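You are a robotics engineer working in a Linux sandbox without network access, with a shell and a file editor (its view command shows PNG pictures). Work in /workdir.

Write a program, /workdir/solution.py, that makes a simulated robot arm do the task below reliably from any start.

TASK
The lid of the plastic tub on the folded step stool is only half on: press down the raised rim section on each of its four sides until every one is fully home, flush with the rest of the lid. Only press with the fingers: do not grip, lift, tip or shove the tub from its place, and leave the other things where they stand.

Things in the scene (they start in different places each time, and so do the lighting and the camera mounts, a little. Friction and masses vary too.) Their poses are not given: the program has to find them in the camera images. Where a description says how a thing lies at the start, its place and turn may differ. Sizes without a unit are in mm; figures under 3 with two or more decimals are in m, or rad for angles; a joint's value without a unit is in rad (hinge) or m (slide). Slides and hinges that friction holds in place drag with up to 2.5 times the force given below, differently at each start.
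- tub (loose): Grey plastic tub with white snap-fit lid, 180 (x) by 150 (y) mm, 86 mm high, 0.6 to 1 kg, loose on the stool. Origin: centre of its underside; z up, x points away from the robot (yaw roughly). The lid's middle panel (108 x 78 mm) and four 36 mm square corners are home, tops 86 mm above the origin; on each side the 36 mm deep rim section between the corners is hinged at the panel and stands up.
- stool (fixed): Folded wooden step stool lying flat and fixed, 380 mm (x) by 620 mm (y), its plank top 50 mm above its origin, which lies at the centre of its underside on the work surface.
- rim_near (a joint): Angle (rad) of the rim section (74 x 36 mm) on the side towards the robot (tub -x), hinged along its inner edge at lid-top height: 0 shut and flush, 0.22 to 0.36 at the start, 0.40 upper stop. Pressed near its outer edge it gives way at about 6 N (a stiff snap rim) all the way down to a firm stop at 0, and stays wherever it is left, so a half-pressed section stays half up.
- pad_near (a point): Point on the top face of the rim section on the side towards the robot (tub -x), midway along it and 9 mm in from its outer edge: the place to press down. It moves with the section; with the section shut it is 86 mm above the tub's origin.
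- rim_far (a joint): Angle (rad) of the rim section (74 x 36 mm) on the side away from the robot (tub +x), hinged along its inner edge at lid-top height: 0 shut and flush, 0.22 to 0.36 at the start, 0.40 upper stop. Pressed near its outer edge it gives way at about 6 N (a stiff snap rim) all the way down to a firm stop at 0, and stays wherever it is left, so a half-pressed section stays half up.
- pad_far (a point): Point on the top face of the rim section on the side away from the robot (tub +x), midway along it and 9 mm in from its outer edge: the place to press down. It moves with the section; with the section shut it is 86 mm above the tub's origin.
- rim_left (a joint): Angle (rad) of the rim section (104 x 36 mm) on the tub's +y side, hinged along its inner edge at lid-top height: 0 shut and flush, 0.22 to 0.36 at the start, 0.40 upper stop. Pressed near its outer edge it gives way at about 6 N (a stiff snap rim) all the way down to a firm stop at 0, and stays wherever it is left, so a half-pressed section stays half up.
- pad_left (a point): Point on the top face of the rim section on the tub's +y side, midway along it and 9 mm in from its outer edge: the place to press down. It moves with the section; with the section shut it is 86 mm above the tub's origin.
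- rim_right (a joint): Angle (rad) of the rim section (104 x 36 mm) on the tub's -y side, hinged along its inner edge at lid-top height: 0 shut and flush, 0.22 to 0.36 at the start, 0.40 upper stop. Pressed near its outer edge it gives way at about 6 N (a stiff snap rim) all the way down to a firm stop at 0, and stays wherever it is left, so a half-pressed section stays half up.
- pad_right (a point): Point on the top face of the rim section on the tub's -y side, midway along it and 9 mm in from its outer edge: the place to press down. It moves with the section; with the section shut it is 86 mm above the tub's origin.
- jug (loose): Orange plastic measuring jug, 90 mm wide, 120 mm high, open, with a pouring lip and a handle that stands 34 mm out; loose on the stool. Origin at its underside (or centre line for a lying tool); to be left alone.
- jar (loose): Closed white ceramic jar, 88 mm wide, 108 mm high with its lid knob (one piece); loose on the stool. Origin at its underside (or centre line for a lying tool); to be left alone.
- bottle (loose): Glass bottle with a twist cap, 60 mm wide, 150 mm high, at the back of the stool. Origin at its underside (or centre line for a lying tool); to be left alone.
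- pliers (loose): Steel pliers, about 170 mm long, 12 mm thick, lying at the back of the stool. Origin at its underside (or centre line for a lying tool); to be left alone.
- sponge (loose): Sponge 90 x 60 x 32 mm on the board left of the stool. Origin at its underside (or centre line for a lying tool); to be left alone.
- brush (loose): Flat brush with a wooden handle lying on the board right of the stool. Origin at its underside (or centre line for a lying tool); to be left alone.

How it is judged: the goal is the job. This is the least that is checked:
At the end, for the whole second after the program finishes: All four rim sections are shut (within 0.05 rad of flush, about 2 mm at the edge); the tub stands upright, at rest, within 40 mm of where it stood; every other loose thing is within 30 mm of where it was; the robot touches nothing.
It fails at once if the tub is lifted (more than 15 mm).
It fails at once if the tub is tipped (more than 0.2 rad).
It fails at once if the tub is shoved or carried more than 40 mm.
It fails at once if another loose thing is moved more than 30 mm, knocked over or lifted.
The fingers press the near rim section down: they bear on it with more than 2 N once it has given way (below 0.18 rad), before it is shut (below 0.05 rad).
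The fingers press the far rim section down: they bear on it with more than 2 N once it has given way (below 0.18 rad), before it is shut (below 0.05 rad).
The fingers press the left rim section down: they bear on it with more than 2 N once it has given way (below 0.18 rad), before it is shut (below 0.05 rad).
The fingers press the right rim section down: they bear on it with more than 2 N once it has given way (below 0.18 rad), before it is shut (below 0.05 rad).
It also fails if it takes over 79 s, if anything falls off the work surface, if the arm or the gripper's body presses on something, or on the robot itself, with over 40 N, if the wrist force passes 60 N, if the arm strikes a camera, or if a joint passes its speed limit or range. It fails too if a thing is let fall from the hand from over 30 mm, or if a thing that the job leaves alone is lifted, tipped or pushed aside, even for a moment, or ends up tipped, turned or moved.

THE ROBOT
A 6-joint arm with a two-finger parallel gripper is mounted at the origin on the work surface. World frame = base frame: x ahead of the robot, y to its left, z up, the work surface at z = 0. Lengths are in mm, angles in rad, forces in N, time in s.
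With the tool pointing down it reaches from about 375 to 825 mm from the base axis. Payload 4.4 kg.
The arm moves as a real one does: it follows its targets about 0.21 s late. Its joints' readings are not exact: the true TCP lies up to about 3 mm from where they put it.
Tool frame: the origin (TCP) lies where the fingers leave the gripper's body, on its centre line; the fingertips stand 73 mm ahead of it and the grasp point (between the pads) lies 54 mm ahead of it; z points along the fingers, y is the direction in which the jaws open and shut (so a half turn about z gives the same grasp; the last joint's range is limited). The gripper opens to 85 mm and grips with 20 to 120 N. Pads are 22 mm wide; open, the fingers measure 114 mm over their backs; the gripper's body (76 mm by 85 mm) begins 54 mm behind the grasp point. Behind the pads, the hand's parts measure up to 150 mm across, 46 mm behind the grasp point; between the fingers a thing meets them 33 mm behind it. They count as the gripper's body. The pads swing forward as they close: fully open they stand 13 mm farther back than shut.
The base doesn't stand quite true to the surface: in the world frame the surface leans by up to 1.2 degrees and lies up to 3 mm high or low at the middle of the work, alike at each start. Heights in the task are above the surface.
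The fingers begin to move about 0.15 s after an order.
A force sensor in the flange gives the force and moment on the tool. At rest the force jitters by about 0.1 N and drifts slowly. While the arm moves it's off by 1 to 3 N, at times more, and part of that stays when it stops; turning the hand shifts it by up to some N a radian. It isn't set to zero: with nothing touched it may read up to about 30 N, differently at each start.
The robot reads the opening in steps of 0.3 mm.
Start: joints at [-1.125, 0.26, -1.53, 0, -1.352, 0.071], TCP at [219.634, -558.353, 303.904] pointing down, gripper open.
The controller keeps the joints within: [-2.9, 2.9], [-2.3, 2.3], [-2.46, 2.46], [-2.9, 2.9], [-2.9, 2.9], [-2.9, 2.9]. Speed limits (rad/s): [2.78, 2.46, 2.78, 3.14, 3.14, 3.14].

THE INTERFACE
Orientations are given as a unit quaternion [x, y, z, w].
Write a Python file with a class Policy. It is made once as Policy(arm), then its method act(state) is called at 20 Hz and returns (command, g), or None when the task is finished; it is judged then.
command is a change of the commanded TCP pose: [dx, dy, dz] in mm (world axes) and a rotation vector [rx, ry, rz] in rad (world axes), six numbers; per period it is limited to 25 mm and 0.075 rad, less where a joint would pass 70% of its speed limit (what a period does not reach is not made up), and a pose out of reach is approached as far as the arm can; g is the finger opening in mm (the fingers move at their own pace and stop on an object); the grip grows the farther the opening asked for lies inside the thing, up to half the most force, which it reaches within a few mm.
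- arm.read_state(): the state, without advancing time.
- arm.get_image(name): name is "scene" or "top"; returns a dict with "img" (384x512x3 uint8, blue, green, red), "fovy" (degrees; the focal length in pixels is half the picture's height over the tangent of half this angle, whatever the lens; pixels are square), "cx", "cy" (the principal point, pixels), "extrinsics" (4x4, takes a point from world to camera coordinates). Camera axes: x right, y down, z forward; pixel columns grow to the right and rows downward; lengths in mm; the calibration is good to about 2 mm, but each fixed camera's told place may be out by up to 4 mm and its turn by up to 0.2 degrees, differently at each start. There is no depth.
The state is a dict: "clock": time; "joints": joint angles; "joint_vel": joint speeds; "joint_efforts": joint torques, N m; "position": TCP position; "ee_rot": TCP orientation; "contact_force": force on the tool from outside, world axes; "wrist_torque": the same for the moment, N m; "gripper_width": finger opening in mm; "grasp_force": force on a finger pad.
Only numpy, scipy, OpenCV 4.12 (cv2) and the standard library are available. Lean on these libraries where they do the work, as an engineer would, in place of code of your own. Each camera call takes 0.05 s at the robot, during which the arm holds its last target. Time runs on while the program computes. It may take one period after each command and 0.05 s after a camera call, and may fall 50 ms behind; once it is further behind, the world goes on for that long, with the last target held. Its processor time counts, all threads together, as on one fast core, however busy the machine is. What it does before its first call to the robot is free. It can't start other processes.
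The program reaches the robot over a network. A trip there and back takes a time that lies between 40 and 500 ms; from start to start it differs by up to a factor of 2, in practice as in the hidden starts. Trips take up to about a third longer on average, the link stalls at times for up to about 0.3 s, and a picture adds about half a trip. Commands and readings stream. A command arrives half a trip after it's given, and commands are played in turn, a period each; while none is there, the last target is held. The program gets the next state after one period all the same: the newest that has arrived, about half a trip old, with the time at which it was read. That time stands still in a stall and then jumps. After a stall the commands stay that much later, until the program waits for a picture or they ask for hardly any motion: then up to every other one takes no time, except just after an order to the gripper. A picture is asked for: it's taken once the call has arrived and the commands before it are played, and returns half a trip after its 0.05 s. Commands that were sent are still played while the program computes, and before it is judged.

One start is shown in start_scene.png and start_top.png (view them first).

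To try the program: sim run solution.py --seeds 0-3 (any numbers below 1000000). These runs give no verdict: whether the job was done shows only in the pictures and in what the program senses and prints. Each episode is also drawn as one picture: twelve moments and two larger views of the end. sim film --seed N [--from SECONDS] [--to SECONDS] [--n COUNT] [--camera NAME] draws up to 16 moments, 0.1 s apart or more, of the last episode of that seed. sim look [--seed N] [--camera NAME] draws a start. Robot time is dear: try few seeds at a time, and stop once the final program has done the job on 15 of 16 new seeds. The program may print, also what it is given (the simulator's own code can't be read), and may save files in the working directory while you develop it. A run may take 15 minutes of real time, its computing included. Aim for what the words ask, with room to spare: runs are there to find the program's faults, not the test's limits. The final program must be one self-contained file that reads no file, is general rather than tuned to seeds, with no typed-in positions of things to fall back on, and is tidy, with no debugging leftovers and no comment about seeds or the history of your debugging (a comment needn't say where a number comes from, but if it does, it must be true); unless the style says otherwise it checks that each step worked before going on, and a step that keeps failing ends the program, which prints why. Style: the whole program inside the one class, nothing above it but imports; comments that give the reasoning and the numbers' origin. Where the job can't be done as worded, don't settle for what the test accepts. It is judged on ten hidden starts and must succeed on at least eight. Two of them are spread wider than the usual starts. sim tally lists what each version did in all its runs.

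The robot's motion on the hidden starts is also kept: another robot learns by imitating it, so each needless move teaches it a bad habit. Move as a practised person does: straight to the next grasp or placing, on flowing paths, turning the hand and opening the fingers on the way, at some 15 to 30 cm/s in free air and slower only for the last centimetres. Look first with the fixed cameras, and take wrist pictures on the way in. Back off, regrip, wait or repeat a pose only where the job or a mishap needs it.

View /workdir/start_scene.png

View /workdir/start_top.png

```bash
cd /workdir; ls -la; sim --help; sim run --help; sim look --help; sim film --help; nproc; python3 -V
```

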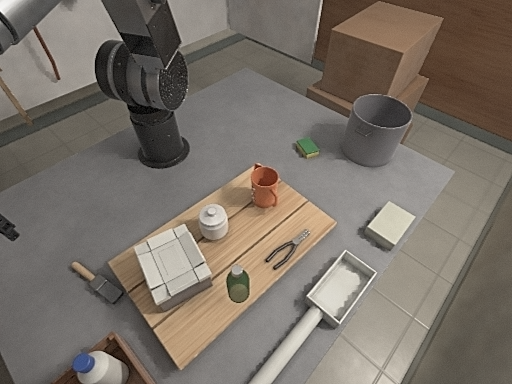

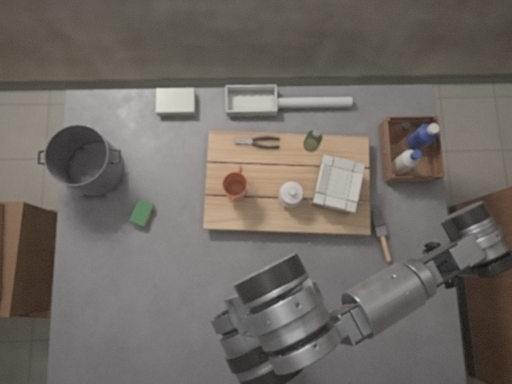

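```text
total 536
drwxr-xr-x  3 agent agent   4096 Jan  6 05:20 .
drwxr-xr-x 23 root  root    4096 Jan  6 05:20 ..
drwxr-xr-x  2 agent agent   4096 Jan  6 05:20 pics
-rw-r--r--  1 agent agent 297906 Jan  1  1970 start_scene.png
-rw-r--r--  1 agent agent 234138 Jan  1  1970 start_top.png
usage: sim [-h] {run,look,film,tally} ...

positional arguments:
  {run,look,film,tally}

options:
  -h, --help            show this help message and exit
usage: sim run [-h] [--seeds SEEDS] [--film] program

positional arguments:
  program

options:
  -h, --help     show this help message and exit
  --seeds SEEDS
  --film
usage: sim look [-h] [--seed SEED] [--camera CAMERA]

options:
  -h, --help       show this help message and exit
  --seed SEED
  --camera CAMERA
usage: sim film [-h] [--seed SEED] [--from START] [--to STOP] [--n N]
                [--camera CAMERA]

options:
  -h, --help       show this help message and exit
  --seed SEED
  --from START
  --to STOP
  --n N
  --camera CAMERA
4
Python 3.13.15
```

```bash
cd /workdir; ls pics; for s in 0 1 2; do sim look --seed $s; done; sim look --seed 0 --camera top; ls -la pics; sim tally; python3 -c "import cv2,scipy,numpy;print(cv2.__version__,scipy.__version__,numpy.__version__)"
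```

```text
picture: /workdir/pics/look_1.png
picture: /workdir/pics/look_2.png
picture: /workdir/pics/look_3.png
picture: /workdir/pics/look_4.png
total 1092
drwxr-xr-x 2 agent agent   4096 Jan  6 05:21 .
drwxr-xr-x 3 agent agent   4096 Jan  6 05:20 ..
-rw-r--r-- 1 agent agent 289028 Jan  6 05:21 look_1.png
-rw-r--r-- 1 agent agent 288040 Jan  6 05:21 look_2.png
-rw-r--r-- 1 agent agent 294388 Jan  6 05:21 look_3.png
-rw-r--r-- 1 agent agent 233347 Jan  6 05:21 look_4.png
no runs yet
4.12.0 1.16.1 2.3.5
```

```bash
cd /workdir; mkdir -p dev data; cat > dev/capture.py <<'E'
import numpy as np, pickle, time, os
class Policy:
    def __init__(self, arm):
        self.arm=arm
    def act(self, s):
        d={n:self.arm.get_image(n) for n in ("scene","top")}
        d['state']=s
        n=len(os.listdir('/workdir/data'))
        pickle.dump(d,open('/workdir/data/cap_%d.pkl'%time.time_ns(),'wb'))
        print(s, {k:{a:b for a,b in d[k].items() if a!='img'} for k in ("scene","top")})
        return None
E
sim run dev/capture.py --seeds 0-3; ls data pics
```

```text
seed 0: ran (2.0 s)
  peaks (forces smoothed over 0.04 s; joint_speed as a share of its limit): {'wrist_N': 0.04, 'joint_speed': 0.0}
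  printed:
    {'clock': 0.0, 'joints': array([-1.12481695e+00,  2.60495835e-01, -1.53040277e+00,  8.78670952e-05,
           -1.35169960e+00,  7.12392997e-02]), 'joint_vel': array([ 7.84411988e-05, -9.08472183e-05, -8.96650486e-04, -8.78190094e-04,
           -3.48616577e-04,  7.10830789e-05]), 'joint_efforts': array([-6.19232997e-01, -5.67010094e+01,  4.66333730e+01, -1.34700293e+00,
           -8.62515901e-03,  2.83672220e-03]), 'position': array([ 219.54996342, -558.14312976,  303.34982134]), 'ee_rot': array([ 8.26470072e-01, -5.62980431e-01, -4.13042973e-04, -2.89863045e-04]), 'contact_force': array([  4.02153155,   7.30426692, -12.20752817]), 'wrist_torque': array([ 0.23769101, -0.0194721 ,  0.06738073]), 'grasp_force': 0.0, 'gripper_width': 85.44900000000001} {'scene': {'fovy': 66.23756223587984, 'cx': 256.184292597792, 'cy': 193.68973471324026, 'extrinsics': array([[ 7.41045387e-01,  6.71353253e-01,  1.16852016e-02,
            -3.87679801e+02],
           [ 5.47633678e-01, -5.94229877e-01, -5.89057050e-01,
            -2.01252434e+02],
           [-3.88521671e-01,  4.42917219e-01, -8.08006960e-01,
             1.24884415e+03],
           [ 0.00000000e+00,  0.00000000e+00,  0.00000000e+00,
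             1.00000000e+00]])}, 'top': {'fovy': 48.79004828857415, 'cx': 253.06965126814302, 'cy': 191.9577716617016, 'extrinsics': array([[-1.97897760e-02, -9.99797790e-01, -3.56975024e-03,
             2.07958538e+01],
           [-9.76025255e-01,  2.00930486e-02, -2.16727873e-01,
             5.20979913e+02],
           [ 2.16755776e-01, -8.04829682e-04, -9.76225530e-01,
             1.52061092e+03],
           [ 0.00000000e+00,  0.00000000e+00,  0.00000000e+00,
             1.00000000e+00]])}}
seed 1: ran (2.15 s)
  peaks (forces smoothed over 0.04 s; joint_speed as a share of its limit): {'wrist_N': 0.04, 'joint_speed': 0.0}
  printed:
    {'clock': 0.0, 'joints': array([-1.12478865e+00,  2.60521768e-01, -1.53044223e+00,  5.97011351e-05,
           -1.35169161e+00,  7.13141451e-02]), 'joint_vel': array([-0.00033896,  0.00020339, -0.00080763, -0.0006521 ,  0.00081287,
            0.00059774]), 'joint_efforts': array([-6.17679899e-01, -5.67104009e+01,  4.66369177e+01, -1.34593933e+00,
           -7.10916758e-04,  6.64138778e-03]), 'position': array([ 219.55231867, -558.1274604 ,  303.31627007]), 'ee_rot': array([ 8.26458683e-01, -5.62997124e-01, -4.44777691e-04, -2.92389535e-04]), 'contact_force': array([ 0.97027718, -7.26647321, -3.15605423]), 'wrist_torque': array([0.02234329, 0.00447055, 0.00762678]), 'grasp_force': 0.0, 'gripper_width': 85.44900000000001} {'scene': {'fovy': 66.23756223587984, 'cx': 256.184292597792, 'cy': 193.68973471324026, 'extrinsics': array([[ 7.57807949e-01,  6.52300967e-01,  1.51842317e-02,
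            -3.99259964e+02],
           [ 5.17898691e-01, -5.87185717e-01, -6.22088322e-01,
            -1.79907254e+02],
           [-3.96872850e-01,  4.79287369e-01, -7.82799821e-01,
             1.23405067e+03],
           [ 0.00000000e+00,  0.00000000e+00,  0.00000000e+00,
             1.00000000e+00]])}, 'top': {'fovy': 48.79004828857415, 'cx': 253.06965126814302, 'cy': 191.9577716617016, 'extrinsics': array([[-3.58299336e-02, -9.99320070e-01, -8.69557458e-03,
             4.09380256e+01],
           [-9.74555941e-01,  3.68658619e-02, -2.21091896e-01,
             5.16440265e+02],
           [ 2.21262138e-01,  5.52615935e-04, -9.75214213e-01,
             1.54428494e+03],
           [ 0.00000000e+00,  0.00000000e+00,  0.00000000e+00,
             1.00000000e+00]])}}
seed 2: ran (2.17 s)
  peaks (forces smoothed over 0.04 s; joint_speed as a share of its limit): {'wrist_N': 0.04, 'joint_speed': 0.0}
  printed:
    {'clock': 0.0, 'joints': array([-1.12475056e+00,  2.60522736e-01, -1.53042403e+00,  8.52283796e-05,
           -1.35172240e+00,  7.13368464e-02]), 'joint_vel': array([-4.14225116e-04, -1.73462785e-04,  9.16320182e-05, -4.09204887e-04,
            5.20400769e-04, -3.72739530e-04]), 'joint_efforts': array([-6.19207268e-01, -5.67167141e+01,  4.66330931e+01, -1.34714571e+00,
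           -7.97529355e-03, -5.18707554e-03]), 'position': array([ 219.57927527, -558.11411665,  303.32323715]), 'ee_rot': array([ 8.26461446e-01, -5.62993062e-01, -4.44382781e-04, -3.06551888e-04]), 'contact_force': array([ -0.30448021,  -2.5197745 , -10.55683441]), 'wrist_torque': array([ 0.06508664, -0.15700579,  0.03658842]), 'grasp_force': 0.0, 'gripper_width': 85.44900000000001} {'scene': {'fovy': 66.23756223587984, 'cx': 256.184292597792, 'cy': 193.68973471324026, 'extrinsics': array([[ 7.35647643e-01,  6.77339478e-01, -5.81180181e-03,
            -3.83250262e+02],
           [ 5.45840428e-01, -5.97865609e-01, -5.87039131e-01,
            -2.17651396e+02],
           [-4.01099455e-01,  4.28681637e-01, -8.09537696e-01,
             1.25027613e+03],
           [ 0.00000000e+00,  0.00000000e+00,  0.00000000e+00,
             1.00000000e+00]])}, 'top': {'fovy': 48.79004828857415, 'cx': 253.06965126814302, 'cy': 191.9577716617016, 'extrinsics': array([[-7.94405949e-02, -9.96839297e-01,  7.79634808e-04,
             5.07598978e+01],
           [-9.72623466e-01,  7.73393846e-02, -2.19139710e-01,
             5.21005906e+02],
           [ 2.18386778e-01, -1.81668800e-02, -9.75693179e-01,
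             1.54884956e+03],
           [ 0.00000000e+00,  0.00000000e+00,  0.00000000e+00,
             1.00000000e+00]])}}
seed 3: ran (2.13 s)
  peaks (forces smoothed over 0.04 s; joint_speed as a share of its limit): {'wrist_N': 0.04, 'joint_speed': 0.0}
  printed:
    {'clock': 0.0, 'joints': array([-1.12477801e+00,  2.60517645e-01, -1.53045230e+00,  8.20126945e-05,
           -1.35165353e+00,  7.12992354e-02]), 'joint_vel': array([-5.13627164e-04,  3.98565479e-04, -2.26144788e-04, -2.89054137e-04,
            3.54280693e-05, -2.30995468e-04]), 'joint_efforts': array([-6.25201595e-01, -5.67273207e+01,  4.66314796e+01, -1.33911069e+00,
           -4.59563884e-03, -1.05513599e-03]), 'position': array([ 219.56699671, -558.12862702,  303.31229012]), 'ee_rot': array([ 8.26464514e-01, -5.62988579e-01, -4.25410335e-04, -2.93721720e-04]), 'contact_force': array([3.53980654, 0.19312977, 0.73559907]), 'wrist_torque': array([-0.00896087, -0.04538848,  0.0332987 ]), 'grasp_force': 0.0, 'gripper_width': 85.44900000000001} {'scene': {'fovy': 66.23756223587984, 'cx': 256.184292597792, 'cy': 193.68973471324026, 'extrinsics': array([[ 7.37989300e-01,  6.74776131e-01,  6.99752506e-03,
            -3.85426456e+02],
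           [ 5.45962529e-01, -5.90949706e-01, -5.93888342e-01,
            -2.17455119e+02],
           [-3.96606492e-01,  4.42103628e-01, -8.04517043e-01,
             1.25617529e+03],
           [ 0.00000000e+00,  0.00000000e+00,  0.00000000e+00,
             1.00000000e+00]])}, 'top': {'fovy': 48.79004828857415, 'cx': 253.06965126814302, 'cy': 191.9577716617016, 'extrinsics': array([[ 2.30181911e-02, -9.99724164e-01, -4.66470932e-03,
             2.55918678e+01],
           [-9.80154155e-01, -2.16481603e-02, -1.97051236e-01,
             5.03758214e+02],
           [ 1.96895900e-01,  9.10789723e-03, -9.80382094e-01,
             1.55574822e+03],
           [ 0.00000000e+00,  0.00000000e+00,  0.00000000e+00,
             1.00000000e+00]])}}
4 run
data:
cap_1799212886265813259.pkl
cap_1799212886350548874.pkl
cap_1799212886358860844.pkl
cap_1799212886777883949.pkl

pics:
look_1.png
look_2.png
look_3.png
look_4.png
```

```bash
cd /workdir; for s in 4 5 6 7 8 9 10 11 12 13 14 15; do sim look --seed $s --camera top; done >/dev/null; cat > dev/m.py <<'E'
import cv2,numpy as np,glob,pickle
ims=[cv2.imread(f'pics/look_{i}.png')[70:270,170:430] for i in range(5,17)]
cv2.imwrite('dev/m.png',cv2.resize(np.vstack([np.hstack(ims[i:i+4]) for i in (0,4,8)]),None,fx=1.7,fy=1.7,interpolation=cv2.INTER_CUBIC))
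rows=[]
for f in sorted(glob.glob('data/*.pkl')):
    d=pickle.load(open(f,'rb'))
    rows.append(np.hstack([d['scene']['img'],d['top']['img']]))
cv2.imwrite('dev/m2.png',np.vstack([np.hstack(rows[:2]),np.hstack(rows[2:])]))
a=cv2.imread('start_scene.png')[190:330,110:270];b=cv2.imread('start_top.png')[140:233,280:387]
cv2.imwrite('dev/m3.png',np.hstack([cv2.resize(a,(800,700),interpolation=cv2.INTER_CUBIC),cv2.resize(b,(800,700),interpolation=cv2.INTER_CUBIC)]))
E
python3 dev/m.py
```

View /workdir/dev/m.png

View /workdir/dev/m2.png

View /workdir/dev/m3.png

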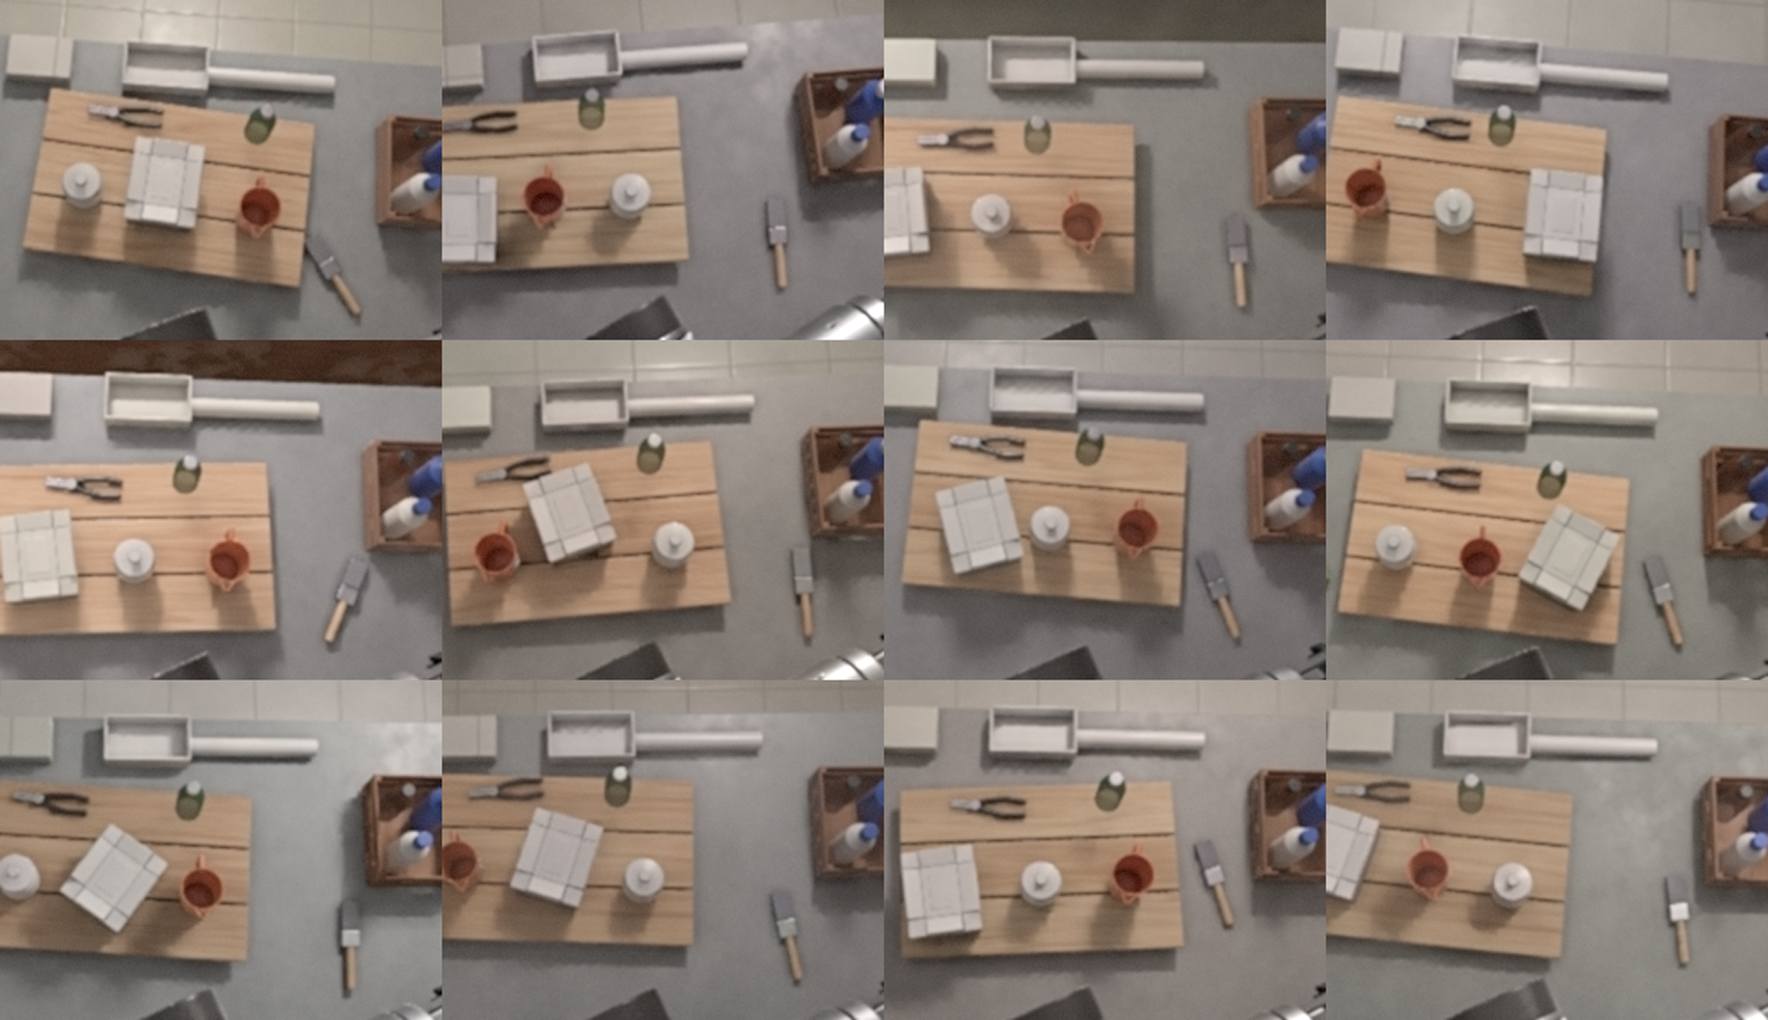

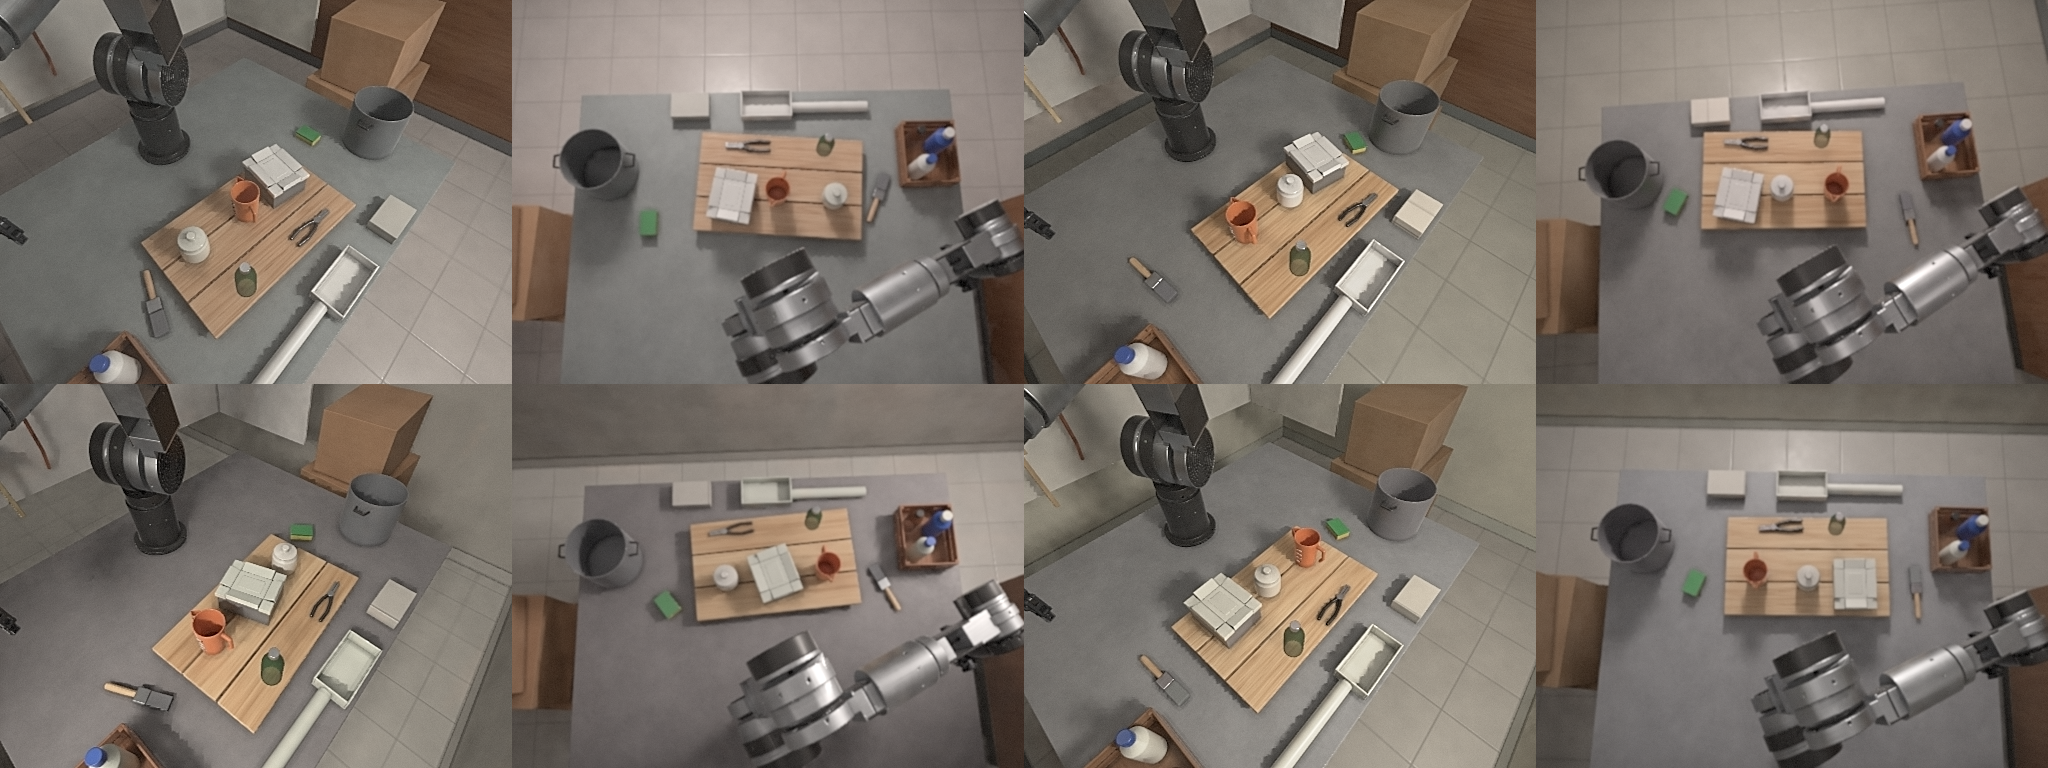

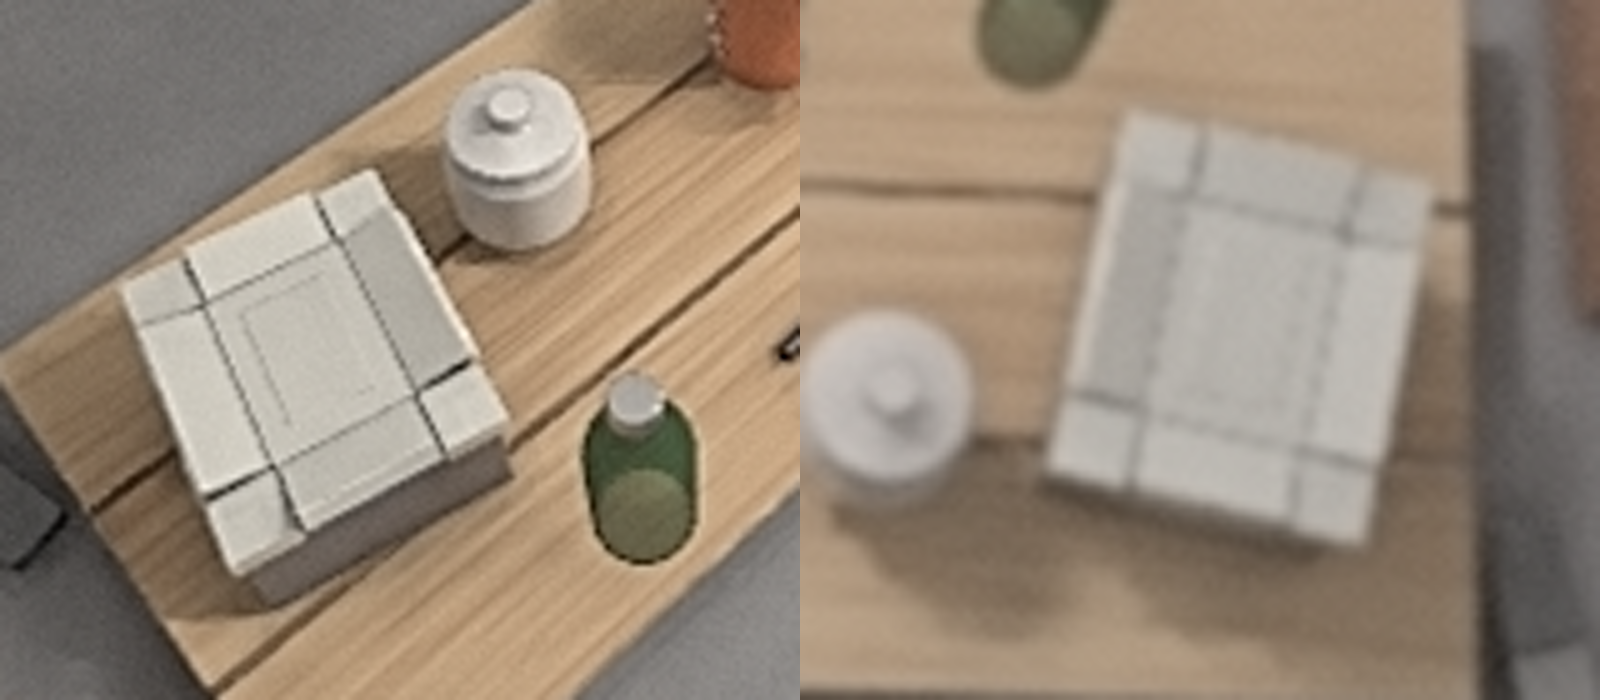

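```bash
cd /workdir; cat > dev/r.py <<'E'
import cv2,numpy as np,glob,pickle
def proj(c,P):
    E=c['extrinsics'];q=P@E[:3,:3].T+E[:3,3];f=192/np.tan(np.radians(c['fovy'])/2)
    return np.stack([f*q[...,0]/q[...,2]+c['cx'],f*q[...,1]/q[...,2]+c['cy']],-1).astype(np.float32)
X,Y=np.meshgrid(np.arange(800,380,-1.),np.arange(400,-400,-1.),indexing='ij')
P=np.stack([X,Y,0*X+136],-1)
rows=[]
for f in sorted(glob.glob('data/cap*.pkl')):
    d=pickle.load(open(f,'rb'))
    rows.append(np.hstack([cv2.remap(d[n]['img'],proj(d[n],P),None,cv2.INTER_CUBIC) for n in('top','scene')]))
    for n in('top','scene'):
        E=d[n]['extrinsics'];print(n,-E[:3,:3].T@E[:3,3])
cv2.imwrite('dev/m.png',np.vstack(rows))
E
python3 dev/r.py
```

View /workdir/dev/m.png

```text
top [ 179.2998974    11.5474068  1597.44430785]
scene [ 882.70395457 -412.45469291  895.05571882]
top [ 172.5267016    38.44294888 1625.33546186]
scene [ 902.22515826 -406.506171    882.14840011]
top [ 163.07494639   21.0177787  1620.54536076]
scene [ 885.49731148 -436.66620717  860.1588957 ]
top [ 186.85118176   22.32065229 1624.61325918]
scene [ 901.37022248 -423.78811896  884.16740126]
```

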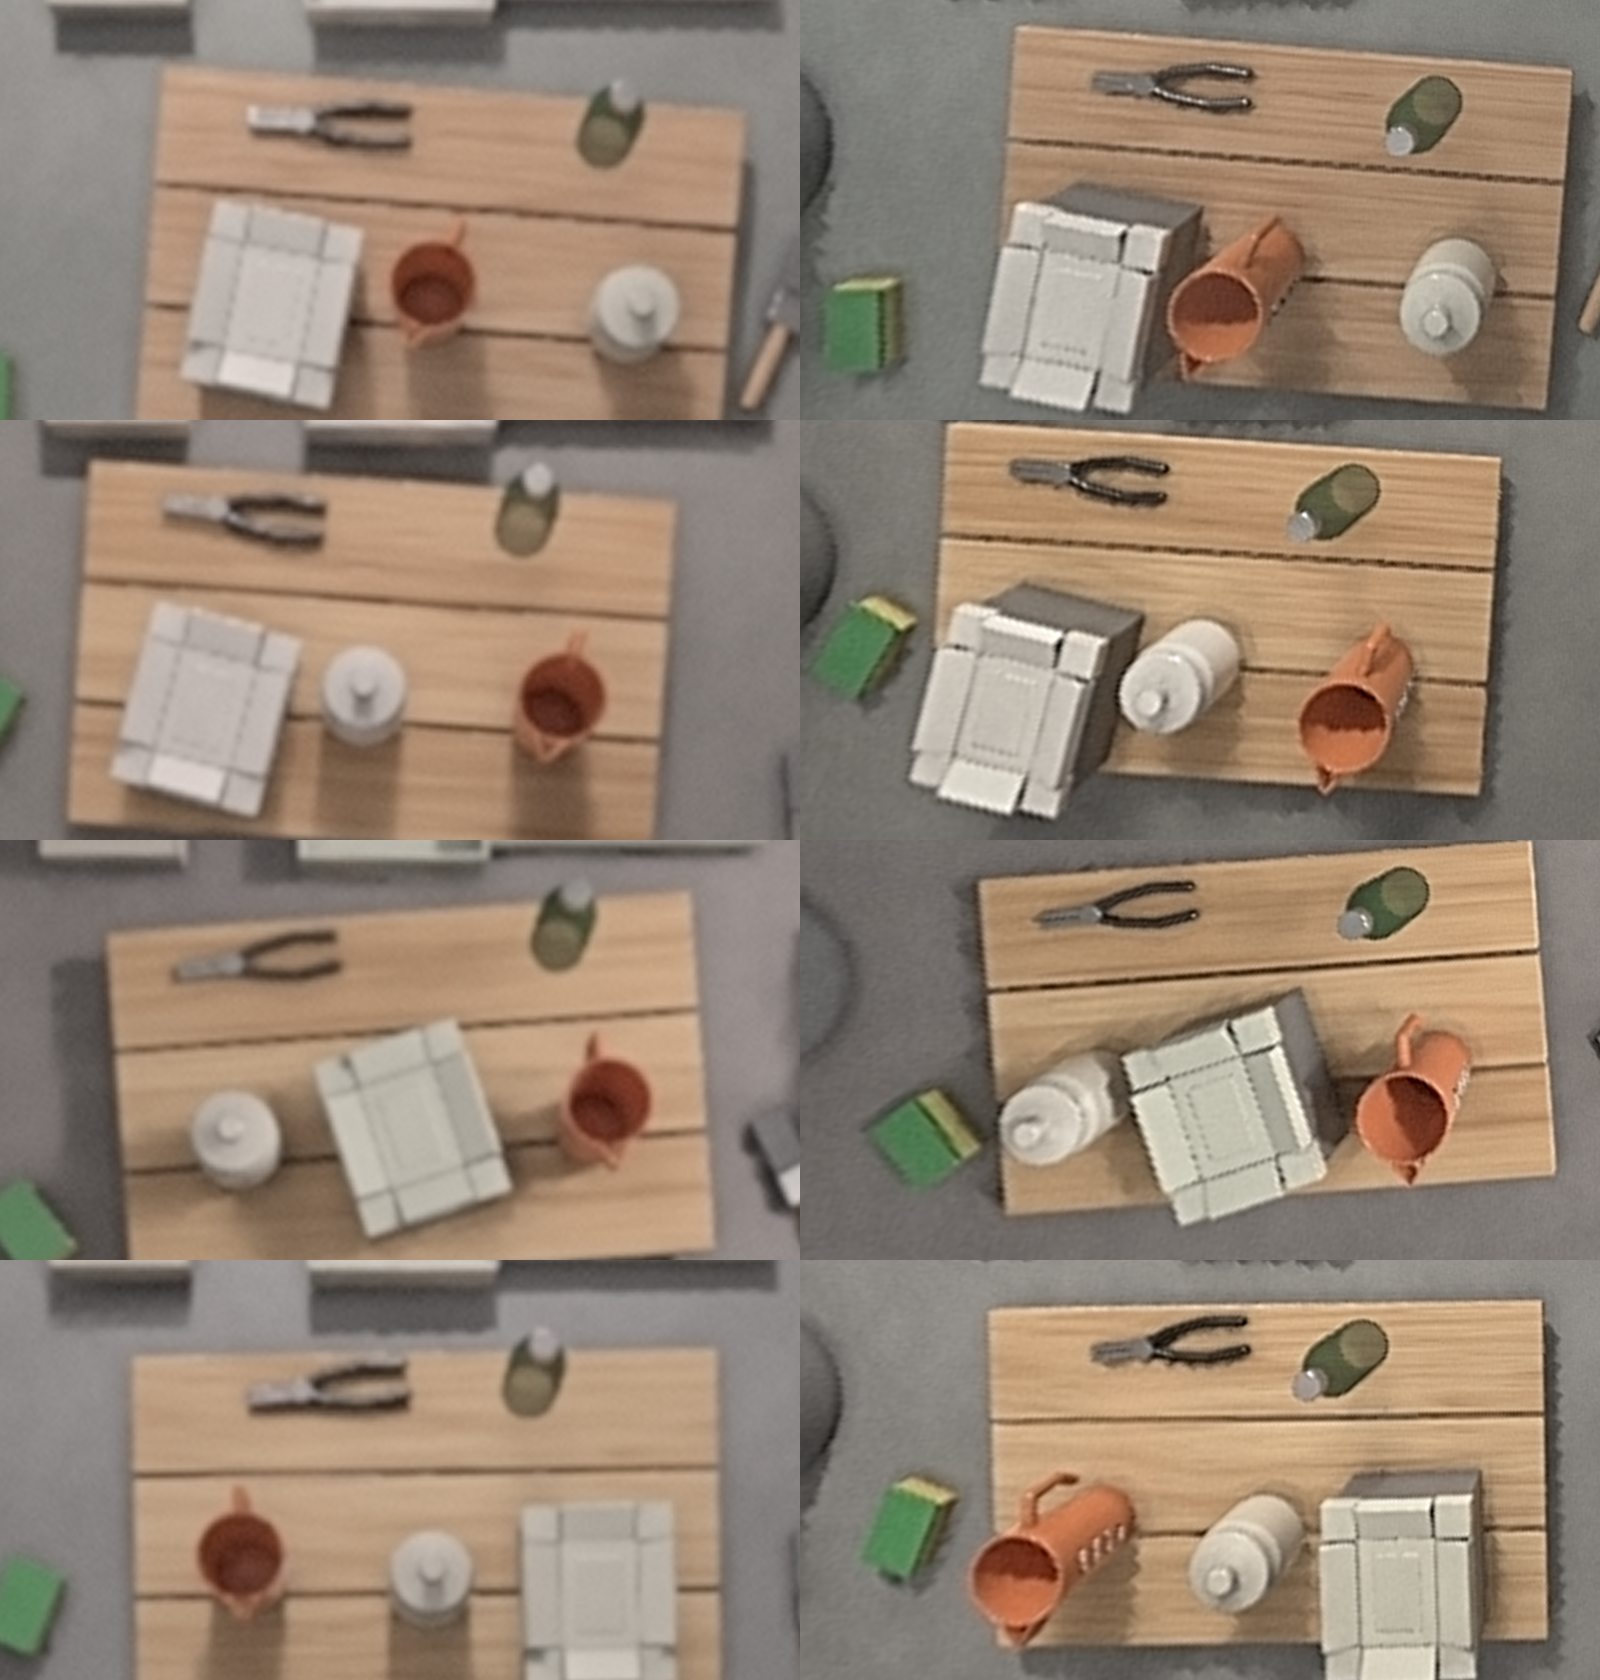

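```bash
cd /workdir; cat > dev/vis.py <<'E'
import cv2
import numpy as np
from scipy import ndimage, optimize
class V:
    LID_HALF = np.array([90.0, 75.0]); RIM_DEPTH=36.0; LID_Z=136.0; RIM_ANGLE=0.29
    @staticmethod
    def project(cam, points):
        pose = cam["extrinsics"]
        local = points @ pose[:3, :3].T + pose[:3, 3]
        focal = cam["img"].shape[0] / 2 / np.tan(np.radians(cam["fovy"]) / 2)
        return focal * local[..., :2] / local[..., 2:] + [cam["cx"], cam["cy"]]
    @staticmethod
    def eye(cam):
        return np.linalg.inv(cam["extrinsics"])[:3, 3]
    @staticmethod
    def turn(yaw):
        c, s = np.cos(yaw), np.sin(yaw)
        return np.array([[c, -s, 0], [s, c, 0], [0, 0, 1]])
    def search_lid(self, cam):
        cell = 5.0
        x, y = np.meshgrid(np.arange(200, 950, cell), np.arange(-600, 600, cell), indexing="ij")
        grid = np.dstack([x, y, np.full_like(x, self.LID_Z)])
        plan = cv2.remap(cam["img"][..., 0], self.project(cam, grid).astype(np.float32), None, cv2.INTER_LINEAR).astype(np.float32)
        half = 27
        u, v = np.mgrid[-half:half + 1, -half:half + 1] * cell
        found = []
        for yaw in np.arange(-np.pi / 2, np.pi / 2, 0.1):
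            c, s = np.cos(yaw), np.sin(yaw)
            outside = np.maximum(abs(c * u + s * v) - self.LID_HALF[0], abs(c * v - s * u) - self.LID_HALF[1])
            shape = np.clip(0.5 - outside / cell, 0, 1).astype(np.float32)
            match = cv2.matchTemplate(plan, shape, cv2.TM_CCOEFF_NORMED, mask=(outside < 20).astype(np.float32))
            match=np.nan_to_num(match,nan=0,posinf=0,neginf=0)
            _, score, _, (col, row) = cv2.minMaxLoc(match)
            found.append((score, *grid[row + half, col + half, :2], yaw))
            self.mm=match if len(found)==1 else np.maximum(self.mm,match)
        best = max(found)
        m=self.mm.copy(); _,_,_,p=cv2.minMaxLoc(m); cv2.circle(m,p,14,0,-1); self.second=m.max()
        self.cross=max(f[0] for f in found if abs(np.sin(f[3]-best[3]))>.8)
        return np.array(best[1:]), best[0]
    def lid_lines(self, cam, guess):
        view = (self.eye(cam) - [*guess[:2], self.LID_Z]) @ self.turn(guess[2])
        seams, edges = [], []
        for axis in (0, 1):
            along = np.eye(3)[1 - axis]
            length = self.LID_HALF[1 - axis]
            for sign in (-1, 1):
                out = sign * np.eye(3)[axis]
                hinge = out * (self.LID_HALF[axis] - self.RIM_DEPTH)
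                for t in np.arange(4 - length, length - 3, 4.0):
                    seams.append((hinge + t * along, out))
                    if view @ out < 0.1*view[2]:
                        a = self.RIM_ANGLE if abs(t) < length - self.RIM_DEPTH else 0.0
                        edges.append((hinge + t * along + self.RIM_DEPTH * (np.cos(a) * out + [0, 0, np.sin(a)]), out))
        return np.array(seams), np.array(edges)
    def fit_lid(self, cam, guess):
        blue = cv2.GaussianBlur(cam["img"].astype(np.float32), (0, 0), 0.6)
        grey=blue.mean(2); blue=blue[...,0]
        seams, edges = self.lid_lines(cam, guess)
        across = np.array([-5.0, 0.0, 5.0])[:, None, None]
        seams = seams[:, 0] + across * seams[:, 1]
        edges = edges[:, 0] + across[::2]*0.8 * edges[:, 1]
        def sample(img,points, pose):
            px = self.project(cam, points @ self.turn(pose[2]).T + [*pose[:2], self.LID_Z])
            return ndimage.map_coordinates(img, [px[..., 1], px[..., 0]], order=1,mode='nearest')
        def parts(pose):
            a, b, c = sample(grey,seams, pose)
            inner, outer = sample(blue,edges, pose)
            return np.tanh(((a + c) / 2 - b) / 15).mean(), np.tanh((inner - outer) / 80).mean()
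        cost=lambda p:-sum(parts(p))
        starts = [guess + [dx, dy, 0] for dx in np.arange(-15, 16, 3) for dy in np.arange(-15, 16, 3)]
        start = min(starts, key=cost)
        simplex = start + np.vstack([np.zeros(3), np.diag([2, 2, 0.03])])
        fit = optimize.minimize(cost, start, method="Nelder-Mead", options=dict(initial_simplex=simplex, xatol=0.05, fatol=1e-4))
        return fit.x, parts(fit.x)
E
cat > dev/tv.py <<'E'
import sys;sys.path.insert(0,'dev')
from vis import *
import glob,pickle,time
np.set_printoptions(precision=2,suppress=True)
v=V();tiles=[]
for f in sorted(glob.glob('data/cap*.pkl')):
    d=pickle.load(open(f,'rb'));t=time.process_time()
    g,s=v.search_lid(d['top']);t1=time.process_time()
    a,sa=v.fit_lid(d['top'],g);b,sb=v.fit_lid(d['scene'],a)
    print(g,round(s,2),v.second,v.cross,a,np.array(sa),b,np.array(sb),t1-t,time.process_time()-t1)
    row=[]
    for n,p in(('top',a),('scene',b)):
        c=d[n];se,ed=v.lid_lines(c,p);px=v.project(c,np.vstack([se[:,0],ed[:,0]])@v.turn(p[2]).T+[*p[:2],136])
        o=(px.mean(0)-50).astype(int);im=cv2.resize(c['img'][o[1]:o[1]+100,o[0]:o[0]+100],None,fx=5,fy=5,interpolation=cv2.INTER_CUBIC)
        for q in (px-o+.5)*5-.5: cv2.circle(im,tuple(np.round(q).astype(int)),1,(0,0,255),-1)
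        row.append(im)
    tiles.append(np.vstack(row))
cv2.imwrite('dev/m.png',np.hstack(tiles))
for i in range(5,17):
    c=dict(d['top']);c['img']=cv2.imread(f'pics/look_{i}.png')
    g,s=v.search_lid(c);a,sa=v.fit_lid(c,g);print(i,g,round(s,2),v.second,v.cross,a,np.array(sa))
E
python3 dev/tv.py
```

View /workdir/dev/m.png

```text
[500.   130.    -0.17] 0.89 0.56994283 0.6601828932762146 [498.2  129.12  -0.2 ] [0.45 0.41] [490.66 129.09  -0.2 ] [0.55 0.62] 0.1672827050000001 0.04684172199999992
[515.   195.    -0.27] 0.88 0.57118595 0.6480056643486023 [513.8  194.71  -0.26] [0.42 0.37] [507.56 196.01  -0.26] [0.52 0.71] 0.1567772890000001 0.04303609400000008
[515.   -10.     0.33] 0.89 0.5721322 0.6096876859664917 [514.2  -11.77   0.32] [0.42 0.5 ] [521.95 -22.28   0.33] [0.7  0.73] 0.15508057099999983 0.04246961299999996
[ 470.   -200.      0.03] 0.83 0.5339213 0.6049476265907288 [ 466.58 -199.03    0.03] [0.35 0.29] [ 468.16 -197.25    0.03] [0.77 0.74] 0.14485435400000002 0.04096159399999988
5 [550.   -10.    -0.07] 0.86 0.5221841 0.6442726254463196 [546.19 -10.94  -0.12] [0.43 0.45]
6 [460.   300.     0.03] 0.87 0.52244055 0.6562647819519043 [457.88 298.91   0.03] [0.39 0.45]
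7 [470.   325.     0.13] 0.84 0.59854126 0.6076195240020752 [472.62 325.7    0.13] [0.41 0.43]
8 [ 480.   -165.     -0.07] 0.89 0.5249376 0.6551249623298645 [ 478.64 -165.72   -0.09] [0.4  0.53]
9 [470.   255.     0.13] 0.86 0.59710884 0.6388521194458008 [467.43 255.85   0.14] [0.39 0.36]
10 [565.    70.     0.33] 0.87 0.5731848 0.6446968913078308 [566.09  69.37   0.37] [0.43 0.53]
11 [540.   135.     0.23] 0.89 0.66782755 0.6678275465965271 [537.31 136.45   0.27] [0.41 0.46]
12 [ 475.   -180.     -0.47] 0.83 0.5655247 0.6485814452171326 [ 474.49 -178.21   -0.49] [0.46 0.4 ]
13 [510.    95.    -0.57] 0.93 0.5433764 0.6546644568443298 [509.81  95.15  -0.61] [0.42 0.54]
14 [555.    95.    -0.27] 0.92 0.5901411 0.6302380561828613 [554.25  94.81  -0.28] [0.42 0.46]
15 [480.   215.     0.13] 0.91 0.60627174 0.686446487903595 [478.12 216.11   0.16] [0.4  0.59]
16 [565.   330.    -0.27] 0.93 0.5699926 0.6587734818458557 [565.57 329.96  -0.3 ] [0.4  0.57]
```

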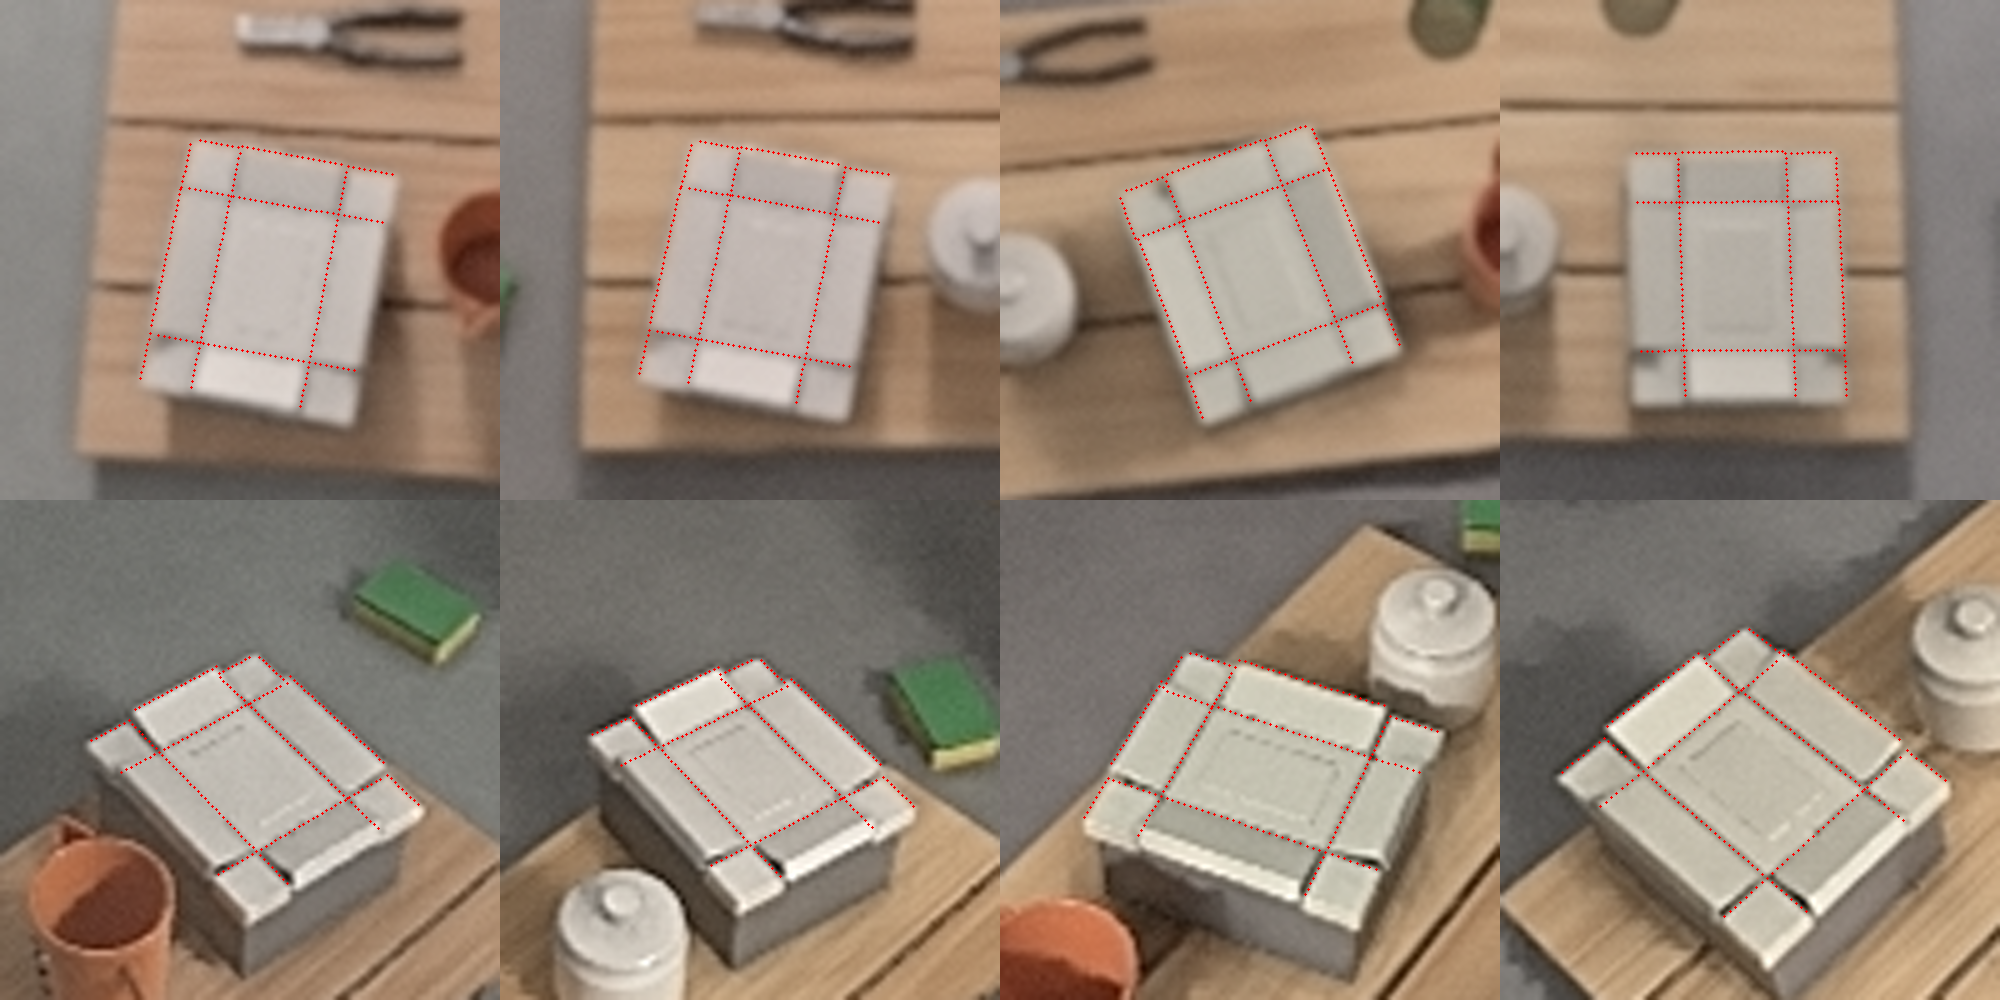

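```bash
cd /workdir; (cat dev/vis.py; cat <<'E'
import pickle,time
from scipy.spatial.transform import Rotation as R
class Policy(V):
    def __init__(s,arm):
        s.arm=arm;s.job=s.run();s.log=[];s.tag=''
    def act(s,st):
        s.st=st
        out=next(s.job,None)
        if out is None: pickle.dump(s.log,open('/workdir/data/probe_%d.pkl'%time.time_ns(),'wb'))
        else: s.log.append((s.tag,s.p.copy(),st))
        return out
    def step(s,p,psi):
        r=R.from_euler('xz',[np.pi,psi]);c=np.r_[p-s.p,(r*s.r.inv()).as_rotvec()];s.p=np.array(p);s.r=r;s.psi=psi
        return c,0.0
    def move(s,p,psi,T):
        p0,q0=s.p.copy(),s.psi;n=int(T*20)
        for i in range(1,n+1):
            t=i/n;u=t*t*(3-2*t)
            yield s.step(p0+u*(np.array(p)-p0),q0+u*(psi-q0))
    def run(s):
        top=s.arm.get_image('top');sc=s.arm.get_image('scene')
        g,_=s.search_lid(top);a,_=s.fit_lid(top,g);b,_=s.fit_lid(sc,a);m=(a+b)/2;print(a,b)
        s.p=np.array(s.st['position']);s.r=R.from_quat(s.st['ee_rot']);s.psi=s.r.as_euler('xyz')[2]
        first=True
        for o,psi in(([0,-58,0],m[2]-np.pi/2),([-73,0,0],m[2])):
            p=s.turn(m[2])@o+[m[0],m[1],136+73]
            s.tag='move'
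            if first: yield from s.move(p+[0,0,65],psi,3.5)
            yield from s.move(p+[0,0,20],psi,1.6)
            first=False
            s.tag='wait'
            for i in range(16): yield s.step(s.p,psi)
            f0=s.st['contact_force'][2];s.tag='press'
            while s.st['contact_force'][2]-f0<22 and s.p[2]>p[2]-15: yield s.step(s.p-[0,0,.2],psi)
            s.tag='hold'
            for i in range(16): yield s.step(s.p,psi)
            s.tag='up'
            yield from s.move(p+[0,0,22],psi,.6)
E
) > dev/probe.py; sim run dev/probe.py --seeds 3; ls pics data; python3 -c "import matplotlib"
```

```text
seed 3: ran (28.74 s, 0.15 s of it while the program computed)
  peaks (forces smoothed over 0.04 s; joint_speed as a share of its limit): {'wrist_N': 54.04, 'joint_speed': 0.44}
  printed:
    [ 4.66553841e+02 -1.99059645e+02  2.73293536e-02] [ 4.68176266e+02 -1.97222611e+02  2.64952340e-02]
seed 3 drawn, picture: /workdir/pics/film_5_3.png
1 run
data:
cap_1799212886265813259.pkl
cap_1799212886350548874.pkl
cap_1799212886358860844.pkl
cap_1799212886777883949.pkl
probe_1799213114199352173.pkl

pics:
film_5_3.png
look_1.png
look_10.png
look_11.png
look_12.png
look_13.png
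look_14.png
look_15.png
look_16.png
look_2.png
look_3.png
look_4.png
look_5.png
look_6.png
look_7.png
look_8.png
look_9.png
Traceback (most recent call last):
  File "<string>", line 1, in <module>
    import matplotlib
ModuleNotFoundError: No module named 'matplotlib'
```

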